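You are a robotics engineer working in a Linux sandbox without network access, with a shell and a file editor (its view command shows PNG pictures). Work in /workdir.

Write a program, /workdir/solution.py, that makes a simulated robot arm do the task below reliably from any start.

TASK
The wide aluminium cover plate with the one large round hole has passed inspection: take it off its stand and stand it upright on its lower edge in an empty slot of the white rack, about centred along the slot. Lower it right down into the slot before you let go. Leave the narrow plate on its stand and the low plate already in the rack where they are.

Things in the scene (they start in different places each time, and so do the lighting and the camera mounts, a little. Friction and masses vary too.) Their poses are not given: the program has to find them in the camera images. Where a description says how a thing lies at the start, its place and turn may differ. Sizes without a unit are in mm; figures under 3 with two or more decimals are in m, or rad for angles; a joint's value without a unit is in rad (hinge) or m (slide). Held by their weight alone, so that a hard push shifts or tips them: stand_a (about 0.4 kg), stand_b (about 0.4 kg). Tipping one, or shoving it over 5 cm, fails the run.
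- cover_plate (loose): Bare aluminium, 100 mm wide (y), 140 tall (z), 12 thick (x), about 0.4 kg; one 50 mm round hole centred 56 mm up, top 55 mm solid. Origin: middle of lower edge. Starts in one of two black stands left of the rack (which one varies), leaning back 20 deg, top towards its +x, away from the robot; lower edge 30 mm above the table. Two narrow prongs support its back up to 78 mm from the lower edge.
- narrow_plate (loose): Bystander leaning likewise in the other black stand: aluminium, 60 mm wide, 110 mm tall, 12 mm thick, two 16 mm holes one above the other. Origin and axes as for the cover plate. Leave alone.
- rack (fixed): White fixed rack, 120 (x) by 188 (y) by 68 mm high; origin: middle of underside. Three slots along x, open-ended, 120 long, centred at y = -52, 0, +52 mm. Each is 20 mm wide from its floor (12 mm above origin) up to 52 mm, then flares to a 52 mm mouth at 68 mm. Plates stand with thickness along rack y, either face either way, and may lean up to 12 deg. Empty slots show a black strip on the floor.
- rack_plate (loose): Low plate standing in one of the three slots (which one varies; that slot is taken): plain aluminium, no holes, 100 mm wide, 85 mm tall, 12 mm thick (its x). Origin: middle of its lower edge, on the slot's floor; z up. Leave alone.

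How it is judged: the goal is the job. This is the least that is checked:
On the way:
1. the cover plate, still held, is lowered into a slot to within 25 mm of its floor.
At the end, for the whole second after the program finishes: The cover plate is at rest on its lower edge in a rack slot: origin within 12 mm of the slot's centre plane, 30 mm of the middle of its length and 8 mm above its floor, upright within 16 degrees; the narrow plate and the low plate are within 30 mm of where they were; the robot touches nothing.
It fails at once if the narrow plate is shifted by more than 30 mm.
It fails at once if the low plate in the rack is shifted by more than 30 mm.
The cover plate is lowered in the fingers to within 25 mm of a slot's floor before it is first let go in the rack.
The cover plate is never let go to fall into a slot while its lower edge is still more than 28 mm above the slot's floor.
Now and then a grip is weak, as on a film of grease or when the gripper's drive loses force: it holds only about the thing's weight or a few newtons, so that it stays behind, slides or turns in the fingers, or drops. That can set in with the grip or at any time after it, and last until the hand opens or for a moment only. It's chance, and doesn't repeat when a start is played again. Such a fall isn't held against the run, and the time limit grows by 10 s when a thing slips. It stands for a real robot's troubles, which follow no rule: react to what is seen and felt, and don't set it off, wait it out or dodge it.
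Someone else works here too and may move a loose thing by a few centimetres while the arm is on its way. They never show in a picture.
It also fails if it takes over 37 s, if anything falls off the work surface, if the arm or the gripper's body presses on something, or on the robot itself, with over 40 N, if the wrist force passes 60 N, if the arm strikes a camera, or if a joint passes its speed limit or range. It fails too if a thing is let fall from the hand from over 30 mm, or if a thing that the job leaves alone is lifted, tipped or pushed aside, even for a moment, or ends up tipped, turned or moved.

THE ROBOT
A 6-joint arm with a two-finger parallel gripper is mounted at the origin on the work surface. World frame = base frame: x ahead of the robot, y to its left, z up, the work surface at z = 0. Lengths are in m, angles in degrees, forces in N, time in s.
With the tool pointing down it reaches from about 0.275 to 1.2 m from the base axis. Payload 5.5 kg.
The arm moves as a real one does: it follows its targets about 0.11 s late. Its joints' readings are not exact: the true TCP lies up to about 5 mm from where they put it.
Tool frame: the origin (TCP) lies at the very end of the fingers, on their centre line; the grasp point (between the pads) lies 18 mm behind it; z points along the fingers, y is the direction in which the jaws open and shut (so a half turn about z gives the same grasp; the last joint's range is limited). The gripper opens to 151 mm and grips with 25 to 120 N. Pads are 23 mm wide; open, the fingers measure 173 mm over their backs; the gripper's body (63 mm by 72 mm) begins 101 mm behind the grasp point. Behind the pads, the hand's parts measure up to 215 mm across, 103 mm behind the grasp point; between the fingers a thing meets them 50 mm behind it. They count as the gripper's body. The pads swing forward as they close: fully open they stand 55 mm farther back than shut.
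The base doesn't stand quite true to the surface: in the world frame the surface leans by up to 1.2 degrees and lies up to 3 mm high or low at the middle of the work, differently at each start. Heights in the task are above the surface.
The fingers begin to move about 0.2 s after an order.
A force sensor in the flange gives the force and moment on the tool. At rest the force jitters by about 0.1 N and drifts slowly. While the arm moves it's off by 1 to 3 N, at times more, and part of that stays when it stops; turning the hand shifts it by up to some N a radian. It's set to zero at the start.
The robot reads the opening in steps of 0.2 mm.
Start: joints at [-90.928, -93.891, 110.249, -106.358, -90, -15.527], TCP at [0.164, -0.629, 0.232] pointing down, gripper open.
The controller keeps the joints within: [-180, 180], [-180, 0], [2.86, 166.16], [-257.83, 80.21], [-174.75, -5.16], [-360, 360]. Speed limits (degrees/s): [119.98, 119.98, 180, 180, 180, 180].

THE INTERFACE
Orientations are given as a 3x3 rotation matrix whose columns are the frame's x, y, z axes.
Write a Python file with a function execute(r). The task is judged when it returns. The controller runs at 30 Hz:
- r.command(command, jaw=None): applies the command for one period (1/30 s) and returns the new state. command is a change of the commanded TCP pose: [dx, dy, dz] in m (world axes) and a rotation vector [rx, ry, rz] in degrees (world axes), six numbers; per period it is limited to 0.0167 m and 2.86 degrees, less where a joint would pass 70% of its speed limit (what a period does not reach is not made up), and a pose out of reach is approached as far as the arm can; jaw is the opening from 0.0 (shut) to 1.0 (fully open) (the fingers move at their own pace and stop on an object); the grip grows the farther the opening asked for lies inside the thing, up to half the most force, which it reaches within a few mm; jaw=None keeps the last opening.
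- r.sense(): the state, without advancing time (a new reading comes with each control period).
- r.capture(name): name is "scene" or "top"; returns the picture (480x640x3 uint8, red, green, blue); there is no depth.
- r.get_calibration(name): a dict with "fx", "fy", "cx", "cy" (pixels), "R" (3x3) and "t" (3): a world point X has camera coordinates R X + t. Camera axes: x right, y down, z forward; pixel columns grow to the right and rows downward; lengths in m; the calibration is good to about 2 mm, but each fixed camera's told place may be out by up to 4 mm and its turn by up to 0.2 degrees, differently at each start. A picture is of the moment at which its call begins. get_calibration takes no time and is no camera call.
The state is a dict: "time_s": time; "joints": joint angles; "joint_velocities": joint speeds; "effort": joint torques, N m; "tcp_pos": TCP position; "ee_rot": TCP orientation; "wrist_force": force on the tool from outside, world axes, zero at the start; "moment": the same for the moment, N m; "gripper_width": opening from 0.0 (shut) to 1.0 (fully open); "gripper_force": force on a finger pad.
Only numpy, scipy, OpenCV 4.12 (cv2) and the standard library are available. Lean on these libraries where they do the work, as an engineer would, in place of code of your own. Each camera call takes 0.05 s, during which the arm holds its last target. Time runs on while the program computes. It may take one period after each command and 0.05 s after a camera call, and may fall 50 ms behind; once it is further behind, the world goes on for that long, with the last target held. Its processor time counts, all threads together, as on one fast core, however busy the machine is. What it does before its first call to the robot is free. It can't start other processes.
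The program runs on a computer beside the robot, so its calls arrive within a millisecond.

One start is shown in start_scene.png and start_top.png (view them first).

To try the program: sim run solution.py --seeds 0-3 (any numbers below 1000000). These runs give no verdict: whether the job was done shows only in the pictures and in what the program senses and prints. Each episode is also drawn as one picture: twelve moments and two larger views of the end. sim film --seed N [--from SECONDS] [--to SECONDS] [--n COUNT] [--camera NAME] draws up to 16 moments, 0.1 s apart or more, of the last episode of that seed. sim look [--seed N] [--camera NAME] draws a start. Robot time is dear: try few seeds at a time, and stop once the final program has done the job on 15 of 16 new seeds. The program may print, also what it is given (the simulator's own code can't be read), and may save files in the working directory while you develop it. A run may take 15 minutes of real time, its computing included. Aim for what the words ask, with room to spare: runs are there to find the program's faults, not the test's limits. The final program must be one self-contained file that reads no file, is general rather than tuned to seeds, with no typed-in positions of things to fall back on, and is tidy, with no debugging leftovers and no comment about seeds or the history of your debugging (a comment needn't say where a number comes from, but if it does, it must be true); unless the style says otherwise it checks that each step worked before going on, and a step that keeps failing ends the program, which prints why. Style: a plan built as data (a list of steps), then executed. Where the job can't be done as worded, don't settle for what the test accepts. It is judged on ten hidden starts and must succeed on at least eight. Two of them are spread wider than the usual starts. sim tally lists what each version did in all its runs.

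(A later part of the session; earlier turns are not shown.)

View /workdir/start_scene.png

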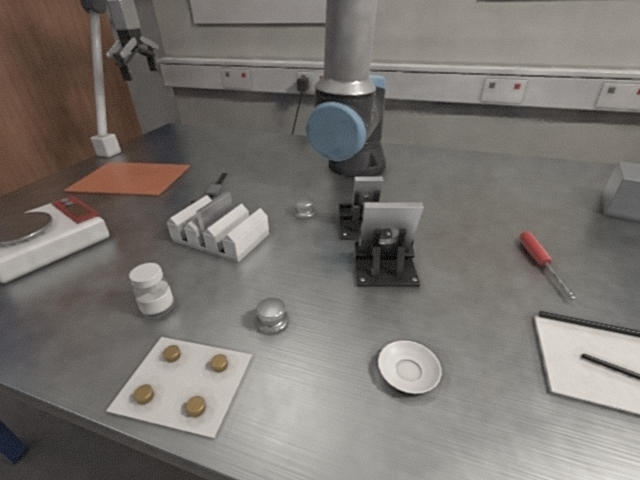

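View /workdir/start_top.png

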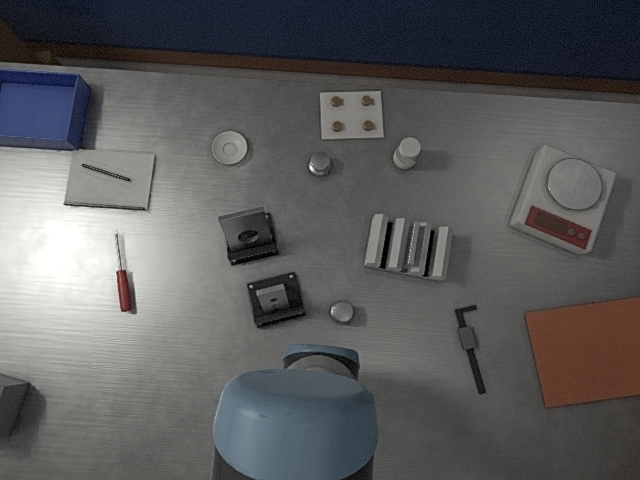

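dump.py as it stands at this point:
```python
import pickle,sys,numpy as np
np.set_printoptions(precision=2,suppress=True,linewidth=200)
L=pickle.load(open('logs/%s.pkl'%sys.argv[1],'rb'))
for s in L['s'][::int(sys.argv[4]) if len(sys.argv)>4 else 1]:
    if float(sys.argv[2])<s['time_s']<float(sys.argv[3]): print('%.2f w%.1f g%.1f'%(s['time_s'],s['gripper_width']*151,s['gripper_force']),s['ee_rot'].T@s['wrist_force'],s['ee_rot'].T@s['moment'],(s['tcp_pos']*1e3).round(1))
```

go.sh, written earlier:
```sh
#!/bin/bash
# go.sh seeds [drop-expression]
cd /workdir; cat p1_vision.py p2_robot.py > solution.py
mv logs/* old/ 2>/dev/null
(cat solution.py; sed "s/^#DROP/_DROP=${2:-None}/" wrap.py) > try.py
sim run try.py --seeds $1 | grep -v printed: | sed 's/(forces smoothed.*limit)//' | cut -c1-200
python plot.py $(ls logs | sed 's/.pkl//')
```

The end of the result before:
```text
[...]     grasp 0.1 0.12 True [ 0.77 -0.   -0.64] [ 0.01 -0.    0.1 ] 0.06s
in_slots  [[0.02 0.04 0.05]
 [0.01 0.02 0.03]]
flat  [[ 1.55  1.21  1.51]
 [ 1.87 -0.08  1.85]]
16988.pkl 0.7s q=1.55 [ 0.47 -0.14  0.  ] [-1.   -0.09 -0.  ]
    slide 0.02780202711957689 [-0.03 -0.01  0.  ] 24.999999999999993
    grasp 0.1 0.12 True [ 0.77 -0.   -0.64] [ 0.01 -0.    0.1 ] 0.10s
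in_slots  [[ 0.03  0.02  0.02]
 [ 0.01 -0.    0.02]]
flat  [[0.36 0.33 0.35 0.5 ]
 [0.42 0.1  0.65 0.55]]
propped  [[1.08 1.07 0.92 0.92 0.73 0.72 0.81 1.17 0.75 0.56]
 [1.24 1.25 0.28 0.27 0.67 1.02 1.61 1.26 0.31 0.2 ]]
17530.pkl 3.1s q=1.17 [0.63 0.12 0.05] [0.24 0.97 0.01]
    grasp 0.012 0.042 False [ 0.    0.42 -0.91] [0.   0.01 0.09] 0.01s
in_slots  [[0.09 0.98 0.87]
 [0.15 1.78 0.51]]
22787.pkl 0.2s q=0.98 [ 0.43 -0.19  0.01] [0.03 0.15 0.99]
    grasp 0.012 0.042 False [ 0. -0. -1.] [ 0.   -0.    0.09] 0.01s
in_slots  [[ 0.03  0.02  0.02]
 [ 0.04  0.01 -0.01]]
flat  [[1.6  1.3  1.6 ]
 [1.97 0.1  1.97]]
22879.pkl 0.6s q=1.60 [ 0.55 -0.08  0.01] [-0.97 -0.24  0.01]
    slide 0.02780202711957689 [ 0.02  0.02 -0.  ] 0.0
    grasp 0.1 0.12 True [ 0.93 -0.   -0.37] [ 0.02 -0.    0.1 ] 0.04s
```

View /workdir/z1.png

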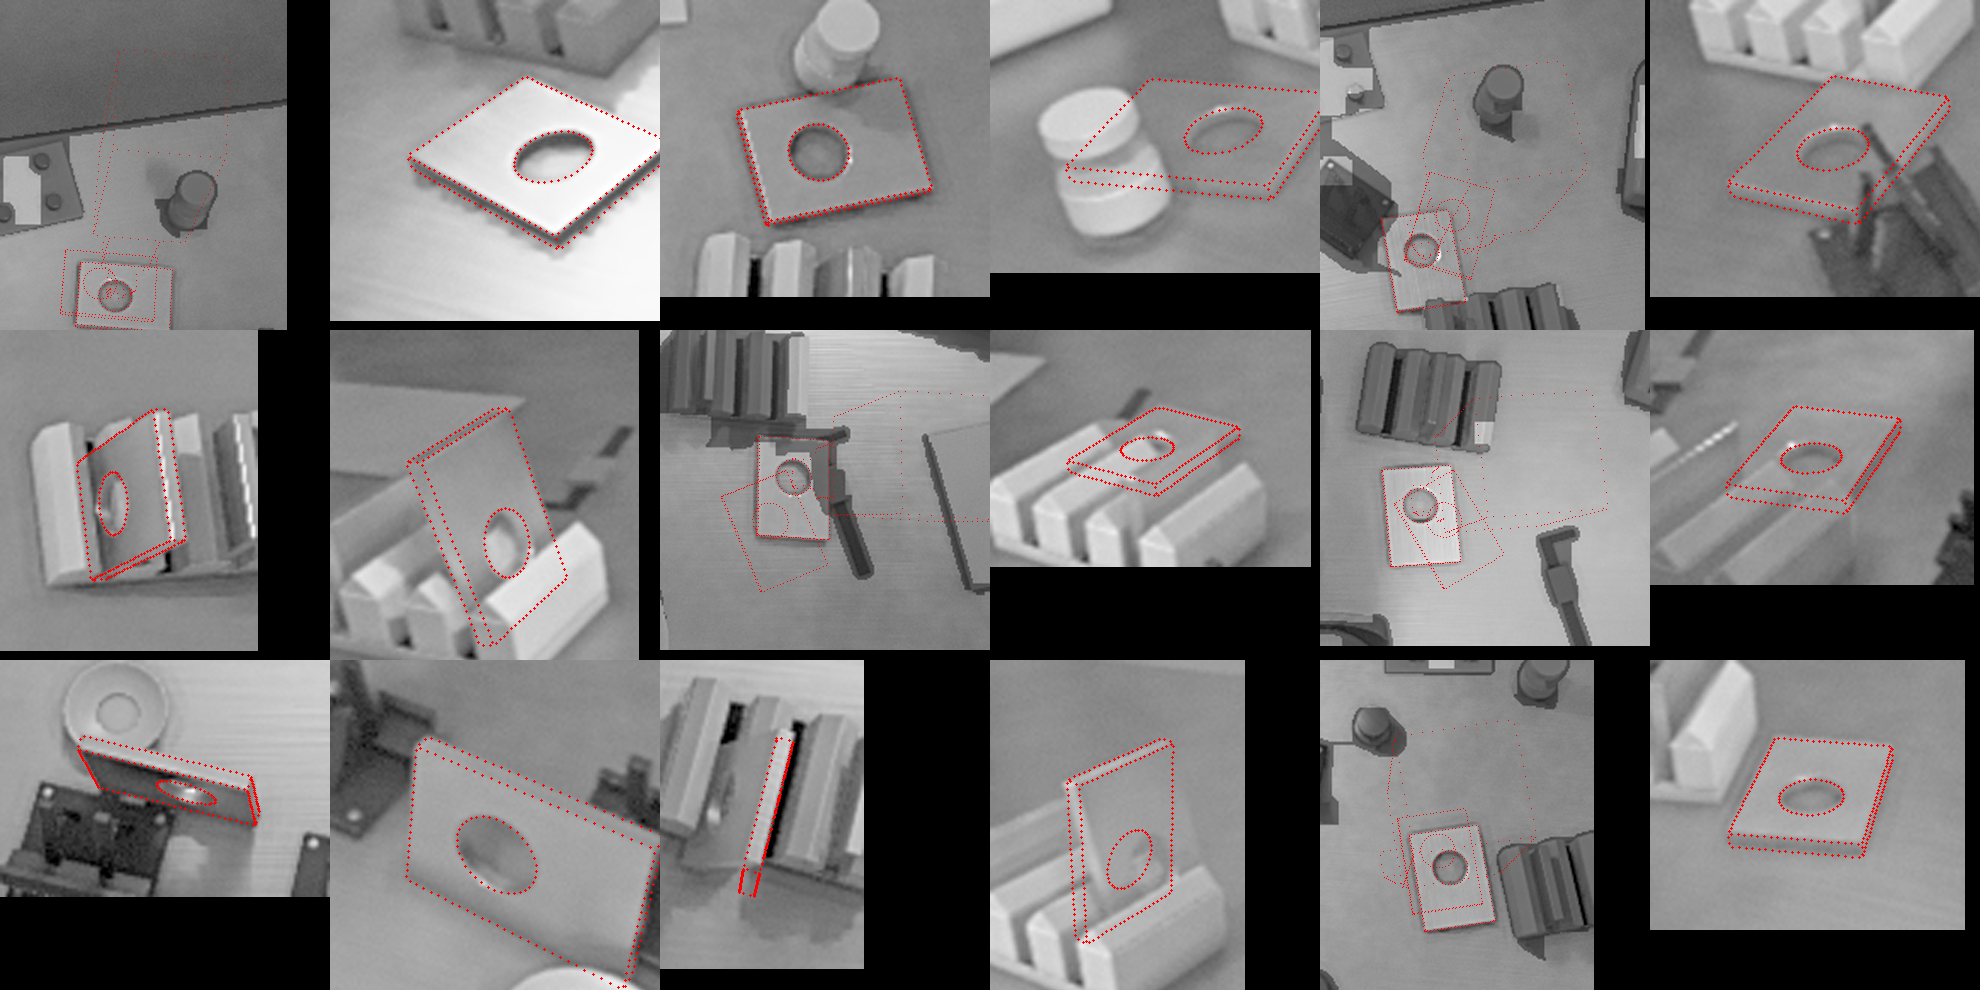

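```bash
cd /workdir; sed -i '/print(search.__name__/d' p1_vision.py; python - <<'E'
s=open('/workdir/wrap.py').read()
s=s.replace(" 'lower':"," 'choose_grasp':lambda j:(j.grasp.size,j.grasp.hold[:3,2]),\n 'slide':lambda j:j.seat[:3,3],\n 'lower':")
open('/workdir/wrap.py','w').write(s)
E
./go.sh 25-32 "('carry',0.3+_o.urandom(1)[0]\/255*0.8,0.3,0.11)" | grep -v -e drawn
```

View /workdir/z1.png

```text
seed 25: ran (33.81 s, 1.64 s of it while the program computed)
  peaks : {'wrist_N': 18.95, 'joint_speed': 0.54}
    LOG 216217444_1497
       choose_grasp t=0.0 (0.012, array([ 0., -0., -1.]))
       grip t=6.9 (array([ 0.   , -3.516,  0.   ]), 10.0)
    DROP INJECTED ('carry', 0.4788235294117647, 0.3, 0.11)
    9.4 s, carry: the plate slipped out of the fingers
       find_plate t=13.2 (np.float64(1.3), array([ 0.594, -0.143,  0.012]), array([ 0.856,  0.517, -0.009]), array([-0.063,  0.087, -0.994]))
       choose_grasp t=13.2 (0.1, array([ 0.766, -0.   , -0.643]))
       grip t=22.8 (array([0.153, 0.04 , 0.194]), 97.8)
       align t=27.4 (np.True_, array([ 10.522,  -2.524, 106.795]), array([ 0.775, -0.   , -0.632]))
       lower t=30.7 [-0.827 -0.016 -1.522]
    The cover plate stands in its slot, 2 mm from the middle.
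seed 26: stopped at 37.00 s: out of time (37.0 s, 2.12 s of it while the program computed)
  peaks : {'wrist_N': 48.65, 'joint_speed': 0.51}
    LOG 216217357_1501
       choose_grasp t=0.0 (0.012, array([ 0., -0., -1.]))
       grip t=7.1 (array([ 0., -0., -0.]), 10.0)
    DROP INJECTED ('carry', 0.4066666666666667, 0.3, 0.11)
    9.5 s, carry: the plate slipped out of the fingers
       find_plate t=13.8 (np.float64(1.48), array([0.619, 0.011, 0.01 ]), array([-0.99 , -0.144, -0.   ]), array([-0.017,  0.121, -0.992]))
       choose_grasp t=13.8 (0.012, array([ 0., -0., -1.]))
    14.6 s, choose_grasp: there is no room to pick the plate up where it lies
       grip t=23.0 (array([0.58 , 2.   , 4.677]), 32.8)
       slide t=23.8 [ 0.476 -0.034  0.011]
    23.8 s, slide: the hand met something in its way
       find_plate t=28.9 (np.float64(1.65), array([0.573, 0.001, 0.012]), array([-0.995, -0.096, -0.028]), array([ 0.021,  0.074, -0.997]))
       choose_grasp t=28.9 (np.float64(0.03380202711957689), array([1., 0., 0.]))
    29.6 s, choose_grasp: there is no room to pick the plate up where it lies
       grip t=37.0 (array([0.368, 0.14 , 5.163]), 57.8)
seed 27: ran (35.18 s, 1.57 s of it while the program computed)
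  peaks : {'wrist_N': 24.42, 'joint_speed': 0.57}
    LOG 216217190_1499
       choose_grasp t=0.0 (0.012, array([ 0., -0., -1.]))
       grip t=7.7 (array([0., 0., 0.]), 10.0)
    DROP INJECTED ('carry', 0.7047058823529412, 0.3, 0.11)
    10.3 s, carry: the plate slipped out of the fingers
       find_plate t=14.5 (np.float64(1.17), array([ 0.648, -0.068,  0.007]), array([0.347, 0.938, 0.01 ]), array([ 0.003,  0.009, -1.   ]))
       choose_grasp t=14.5 (0.1, array([ 0.766, -0.   , -0.643]))
       grip t=24.1 (array([ 2.327, -0.033, -2.816]), 97.8)
       align t=28.6 (np.True_, array([  9.212,   0.524, 109.411]), array([ 0.761, -0.   , -0.648]))
       lower t=32.1 [ 0.057  0.06  -4.058]
    The cover plate stands in its slot, 4 mm from the middle.
seed 28: stopped at 37.00 s: out of time (37.0 s, 2.51 s of it while the program computed)
  peaks : {'wrist_N': 57.44, 'joint_speed': 0.46}
    LOG 216217560_1498
       choose_grasp t=0.0 (0.012, array([ 0., -0., -1.]))
       grip t=7.3 (array([ 0.   , -3.516,  0.   ]), 10.0)
    DROP INJECTED ('carry', 0.43490196078431376, 0.3, 0.11)
    9.7 s, carry: the plate slipped out of the fingers
       find_plate t=13.8 (np.float64(1.55), array([0.45 , 0.002, 0.006]), array([-0.849, -0.528, -0.002]), array([ 0.002,  0.001, -1.   ]))
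       choose_grasp t=13.8 (0.012, array([ 0., -0., -1.]))
    14.6 s, choose_grasp: there is no room to pick the plate up where it lies
       grip t=22.3 (array([ 0.038,  6.118, -1.886]), 22.8)
    22.3 s, grip: the fingers did not close on the plate
       find_plate t=27.4 (np.float64(1.58), array([0.45 , 0.003, 0.006]), array([-0.836, -0.548, -0.002]), array([ 0.002,  0.001, -1.   ]))
       choose_grasp t=27.4 (np.float64(0.02780202711957689), array([ 1., -0., -0.]))
    28.4 s, choose_grasp: there is no room to pick the plate up where it lies
       grip t=36.1 (array([ 0.129,  6.679, -1.902]), 23.0)
       slide t=37.0 [0.456 0.106 0.007]
seed 29: stopped at 21.52 s: the force at the wrist passed 60 N (21.52 s, 1.59 s of it while the program computed)
  peaks : {'wrist_N': 62.15, 'joint_speed': 0.48}
    LOG 216259401_4945
       choose_grasp t=0.0 (0.012, array([ 0., -0., -1.]))
       grip t=7.5 (array([ 0. , -1.2,  0. ]), 10.0)
    DROP INJECTED ('carry', 0.7517647058823529, 0.3, 0.11)
    10.3 s, carry: the plate slipped out of the fingers
       find_plate t=14.4 (np.float64(1.51), array([ 0.6  , -0.082,  0.006]), array([-0.998,  0.067,  0.002]), array([-0.003, -0.023, -1.   ]))
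       choose_grasp t=14.4 (0.1, array([ 0.927, -0.   , -0.375]))
seed 30: ran (33.95 s, 1.68 s of it while the program computed)
  peaks : {'wrist_N': 40.53, 'joint_speed': 0.59}
    LOG 216262789_4948
       choose_grasp t=0.0 (0.012, array([ 0., -0., -1.]))
       grip t=6.7 (array([0., 0., 0.]), 10.0)
    DROP INJECTED ('carry', 0.46941176470588236, 0.3, 0.11)
    9.1 s, carry: the plate slipped out of the fingers
       find_plate t=13.2 (np.float64(1.27), array([ 0.529, -0.098,  0.006]), array([-0.96 , -0.278,  0.004]), array([-0.001, -0.012, -1.   ]))
       choose_grasp t=13.2 (0.1, array([ 0.927, -0.   , -0.375]))
       grip t=22.9 (array([ 0.693, -0.005,  1.78 ]), 98.3)
       align t=27.7 (np.True_, array([ 22.559,   0.9  , 102.495]), array([ 0.93 , -0.   , -0.367]))
       lower t=30.8 [ 0.003 -0.233  0.203]
    The cover plate stands in its slot, 1 mm from the middle.
seed 31: stopped at 37.00 s: out of time (37.0 s, 2.46 s of it while the program computed)
  peaks : {'wrist_N': 35.11, 'joint_speed': 0.39}
    LOG 216265345_5219
       choose_grasp t=0.0 (0.012, array([ 0., -0., -1.]))
       grip t=7.5 (array([0., 0., 0.]), 10.8)
    7.5 s, grip: the grip is weak
       find_plate t=8.8 (np.float64(0.69), array([0.543, 0.255, 0.033]), array([0.342, 0.006, 0.94 ]), array([ 0.939,  0.035, -0.342]))
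       choose_grasp t=8.8 (0.012, array([ 0., -0., -1.]))
       grip t=12.7 (array([0., 0., 0.]), 10.0)
    DROP INJECTED ('carry', 0.4223529411764706, 0.3, 0.11)
    15.1 s, carry: the plate slipped out of the fingers
       find_plate t=19.7 (np.float64(1.43), array([ 0.42 , -0.021,  0.003]), array([ 0.269, -0.963, -0.014]), array([ 0.02,  0.02, -1.  ]))
       choose_grasp t=19.7 (0.1, array([ 0.927, -0.   , -0.375]))
       grip t=28.6 (array([-1.04 , -0.072, -2.461]), 98.3)
    28.8 s, lift: the hand met something in its way
       find_plate t=34.1 (np.float64(1.4), array([ 0.421, -0.02 ,  0.002]), array([ 0.287, -0.958,  0.002]), array([ 0.005, -0.001, -1.   ]))
       choose_grasp t=34.1 (0.1, array([ 0.927, -0.   , -0.375]))
seed 32: stopped at 37.00 s: out of time (37.0 s, 1.43 s of it while the program computed)
  peaks : {'wrist_N': 29.33, 'joint_speed': 0.41}
    LOG 216267022_5372
       choose_grasp t=0.0 (0.012, array([ 0., -0., -1.]))
       grip t=7.7 (array([ 0.  , -6.06,  0.  ]), 10.0)
    DROP INJECTED ('carry', 0.32509803921568625, 0.3, 0.11)
    9.9 s, carry: the plate slipped out of the fingers
       find_plate t=14.5 (np.float64(1.27), array([0.628, 0.041, 0.007]), array([-0.007, -1.   , -0.   ]), array([ 0.,  0., -1.]))
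       choose_grasp t=14.5 (0.1, array([ 0.766, -0.   , -0.643]))
       grip t=23.7 (array([ 0.069, -0.068,  0.086]), 98.3)
       align t=28.2 (np.True_, array([22.139,  7.041, 97.276]), array([ 0.775, -0.   , -0.633]))
       lower t=30.4 [-2.445  0.279 39.991]
    30.5 s, lower: the plate stopped short of the slot's floor
       align t=33.3 (np.True_, array([21.416,  8.343, 99.767]), array([ 0.768, -0.   , -0.641]))
       lower t=35.5 [-1.723  0.02  39.498]
    35.6 s, lower: the plate stopped short of the slot's floor
8 run
```

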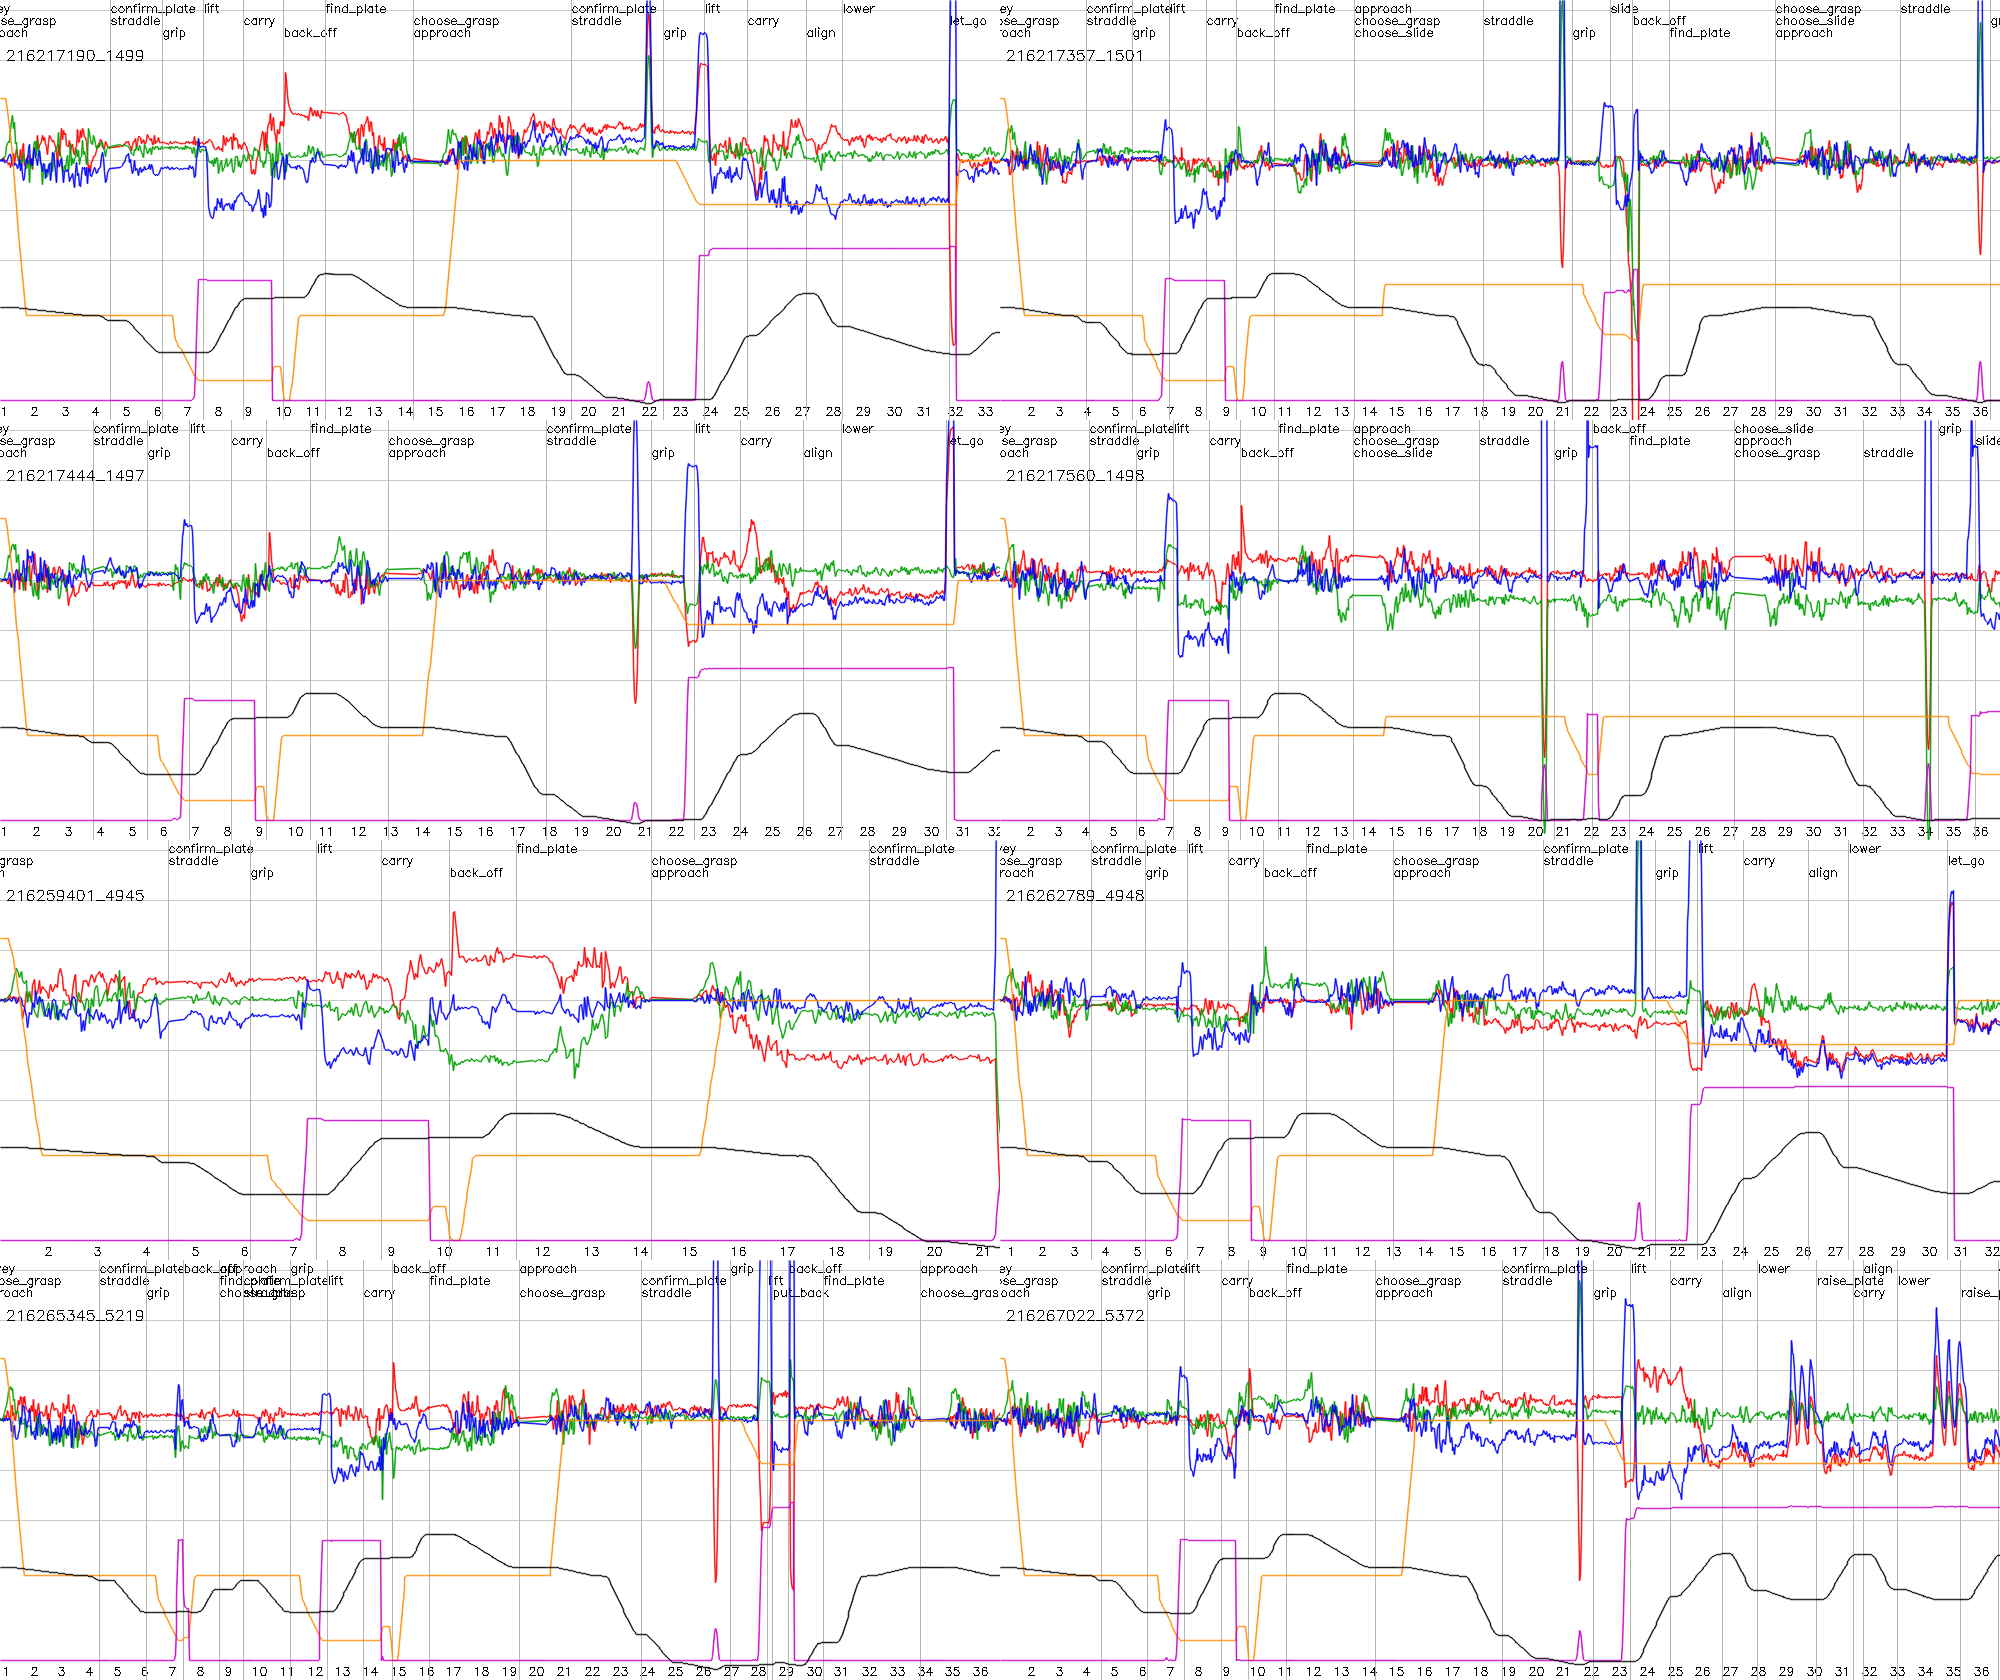

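```bash
cd /workdir; python - <<'E'
import pickle,numpy as np,cv2
np.set_printoptions(precision=2,suppress=True,linewidth=200)
L=pickle.load(open('logs/216267022_5372.pkl','rb'))
S=[s for s in L['s'] if 28.25<s['time_s']<30.4]; F0=S[0]['wrist_force']; M0=S[0]['moment']
for s in S[24:]:
    F=s['wrist_force']-F0; M=s['moment']-M0; fl=-s['ee_rot'][:,2]*.282+np.array([0,0,.1])
    print('%.2f'%s['time_s'],F,M,M+np.cross(fl,F),s['tcp_pos']*1e3)
print(S[0]['ee_rot'])
a=[im for s,n,im in L['img'] if n=='scene' and 26<s['time_s']<31]
L2=pickle.load(open('logs/216217357_1501.pkl','rb')); b=[im for s,n,im in L2['img'] if n=='top' and s['tcp_pos'][1]<-.6]
u=lambda im,x,y:cv2.resize(im[y:y+200,x:x+200,::-1],None,fx=2.5,fy=2.5,interpolation=cv2.INTER_CUBIC)
cv2.imwrite('z1.png',np.hstack([u(a[0],100,40),u(a[-1],100,100),u(b[2],200,140),u(b[-1],200,140)]))
E
python dump.py 216259401_4945 21.2 22
```

View /workdir/z1.png

```text
29.07 [0.55 0.   0.42] [0.02 0.02 0.  ] [ 0.11  0.18 -0.12] [ 576.06 -262.18  160.56]
29.10 [ 0.19 -0.01  0.54] [0.02 0.01 0.  ] [ 0.14  0.07 -0.04] [ 576.06 -262.18  159.77]
29.13 [ 0.09 -0.12  0.12] [ 0.02 -0.   -0.01] [ 0.08  0.02 -0.02] [ 576.07 -262.18  158.97]
29.17 [ 0.32 -0.48  0.64] [ 0.02  0.02 -0.  ] [ 0.29  0.11 -0.06] [ 576.07 -262.18  158.17]
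29.20 [ 0.33 -0.21  0.1 ] [ 0.01  0.01 -0.01] [ 0.08  0.1  -0.08] [ 576.06 -262.17  157.37]
29.23 [ 0.19 -0.32  0.11] [0.03 0.01 0.  ] [ 0.14  0.07 -0.04] [ 576.07 -262.18  156.57]
29.27 [ 0.41 -0.4   0.14] [0.01 0.01 0.  ] [ 0.15  0.12 -0.08] [ 576.06 -262.18  155.77]
29.30 [ 0.73 -0.16 -0.04] [ 0.01  0.01 -0.  ] [ 0.05  0.21 -0.16] [ 576.06 -262.18  154.97]
29.33 [-0.12 -0.1   0.93] [-0.06 -0.    0.01] [ 0.17 -0.02  0.04] [ 576.07 -262.18  154.18]
29.37 [0.18 0.67 2.34] [-0.16 -0.05  0.01] [ 0.16  0.03 -0.04] [ 576.09 -262.19  153.41]
29.40 [-0.08  1.93  3.83] [-0.29 -0.11  0.05] [ 0.01 -0.08  0.04] [ 576.15 -262.19  152.71]
29.43 [-0.7   3.26  5.75] [-0.61 -0.11 -0.05] [-0.26 -0.22  0.06] [ 576.23 -262.21  152.07]
29.47 [-2.44  3.32 10.6 ] [-1.98  0.39 -0.63] [-0.59 -0.14 -0.14] [ 576.31 -262.26  151.73]
29.50 [-1.77  3.11  9.44] [-1.69  0.24 -0.28] [-0.5  -0.13  0.06] [ 576.37 -262.22  151.6 ]
29.53 [-1.37  2.77  9.09] [-1.57  0.25 -0.2 ] [-0.36 -0.    0.06] [ 576.39 -262.06  151.53]
29.57 [-0.78  2.49  7.57] [-1.22  0.16 -0.05] [-0.26  0.05  0.09] [ 576.35 -261.79  151.52]
29.60 [0.2  1.92 5.5 ] [-0.8  -0.    0.17] [-0.14  0.13  0.1 ] [ 576.33 -261.47  151.59]
29.63 [0.85 1.15 3.9 ] [-0.48 -0.18  0.35] [0.05 0.11 0.15] [ 576.3  -261.14  151.67]
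29.67 [1.12 0.79 2.25] [-0.26 -0.25  0.4 ] [0.01 0.09 0.15] [ 576.26 -260.84  151.77]
29.70 [0.48 0.82 2.61] [-0.43 -0.2   0.21] [-0.09 -0.03  0.09] [ 576.22 -260.63  151.92]
29.73 [0.77 0.91 2.83] [-0.52 -0.18  0.2 ] [-0.16  0.07  0.02] [ 576.23 -260.5   151.99]
29.77 [0.56 0.59 4.66] [-1.02 -0.14  0.12] [-0.17  0.08 -0.01] [ 576.23 -260.45  151.89]
29.80 [-0.26  0.88  6.67] [-1.6  -0.   -0.05] [-0.4   0.02 -0.  ] [ 576.25 -260.47  151.77]
29.83 [-0.8   1.    8.08] [-1.94  0.11 -0.14] [-0.45 -0.    0.02] [ 576.27 -260.52  151.69]
29.87 [-0.72  0.78  7.69] [-1.87  0.12 -0.14] [-0.41  0.03  0.  ] [ 576.28 -260.54  151.68]
29.90 [-0.28  0.7   6.81] [-1.61  0.06 -0.07] [-0.32  0.08 -0.02] [ 576.28 -260.52  151.72]
29.93 [-0.09  0.65  5.49] [-1.24 -0.05  0.05] [-0.22 -0.    0.06] [ 576.26 -260.47  151.78]
29.97 [0.72 0.57 4.03] [-0.85 -0.19  0.21] [-0.13  0.07  0.04] [ 576.25 -260.41  151.87]
30.00 [0.81 0.24 2.6 ] [-0.51 -0.28  0.29] [-0.01 -0.01  0.11] [ 576.22 -260.34  151.96]
30.03 [0.92 0.22 1.88] [-0.33 -0.23  0.26] [0.01 0.05 0.06] [ 576.2  -260.29  152.06]
30.07 [0.81 0.29 2.16] [-0.4  -0.22  0.24] [-0.01  0.03  0.06] [ 576.17 -260.27  152.06]
30.10 [0.37 0.49 4.01] [-0.86 -0.14  0.14] [-0.12  0.02  0.05] [ 576.18 -260.28  151.96]
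30.13 [-0.33  0.47  6.69] [-1.61  0.06 -0.09] [-0.28  0.06 -0.03] [ 576.21 -260.34  151.8 ]
30.17 [-0.9   0.77  8.72] [-2.18  0.23 -0.25] [-0.49  0.09 -0.06] [ 576.24 -260.44  151.66]
30.20 [-0.49  0.52  8.16] [-2.09  0.18 -0.02] [-0.45  0.15  0.08] [ 576.27 -260.49  151.56]
30.23 [-0.42  0.45  7.58] [-1.94  0.21  0.02] [-0.41  0.19  0.1 ] [ 576.28 -260.49  151.54]
30.27 [-0.12  0.32  6.54] [-1.55  0.11  0.11] [-0.21  0.16  0.13] [ 576.28 -260.47  151.59]
30.30 [0.23 0.33 4.68] [-1.13 -0.03  0.24] [-0.2   0.1   0.19] [ 576.26 -260.43  151.66]
30.33 [1.14 0.55 3.43] [-0.71 -0.19  0.4 ] [-0.11  0.18  0.14] [ 576.24 -260.36  151.73]
30.37 [0.78 0.43 3.38] [-0.77 -0.2   0.23] [-0.15  0.07  0.05] [ 576.21 -260.31  151.83]
[[ 0.04 -1.    0.05]
 [-0.63 -0.06 -0.77]
 [ 0.77  0.   -0.63]]
21.23 w119.9 g0.0 [-5.77 -1.35 -1.39] [ 0.05 -1.08 -0.02] [496.5 -75.7 -15.6]
21.26 w119.9 g0.0 [-5.77 -1.55 -1.43] [ 0.05 -1.09 -0.02] [496.5 -75.7 -16.1]
21.29 w119.9 g0.0 [-6.31 -1.44 -1.55] [ 0.05 -1.09 -0.02] [496.5 -75.8 -16.5]
21.32 w119.9 g0.0 [-6.08 -1.35 -1.55] [ 0.06 -1.08 -0.02] [496.5 -75.8 -17. ]
21.36 w119.9 g0.1 [-6.02 -1.21 -1.33] [ 0.04 -1.08 -0.03] [496.5 -75.8 -17.5]
21.39 w119.9 g3.0 [-5.9  -2.12 -7.66] [ 0.14 -1.1  -0.04] [496.5 -75.8 -17.9]
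21.43 w119.9 g11.6 [ -9.93  -6.65 -27.84] [ 1.06 -2.97  0.18] [496.7 -75.9 -18.2]
21.46 w120.2 g22.6 [-16.08 -11.48 -54.1 ] [ 2.6  -5.52  0.24] [496.8 -76.  -18.4]
21.49 w120.2 g28.6 [-19.66 -13.5  -68.84] [ 3.46 -7.05  0.27] [496.8 -76.  -18.5]
```

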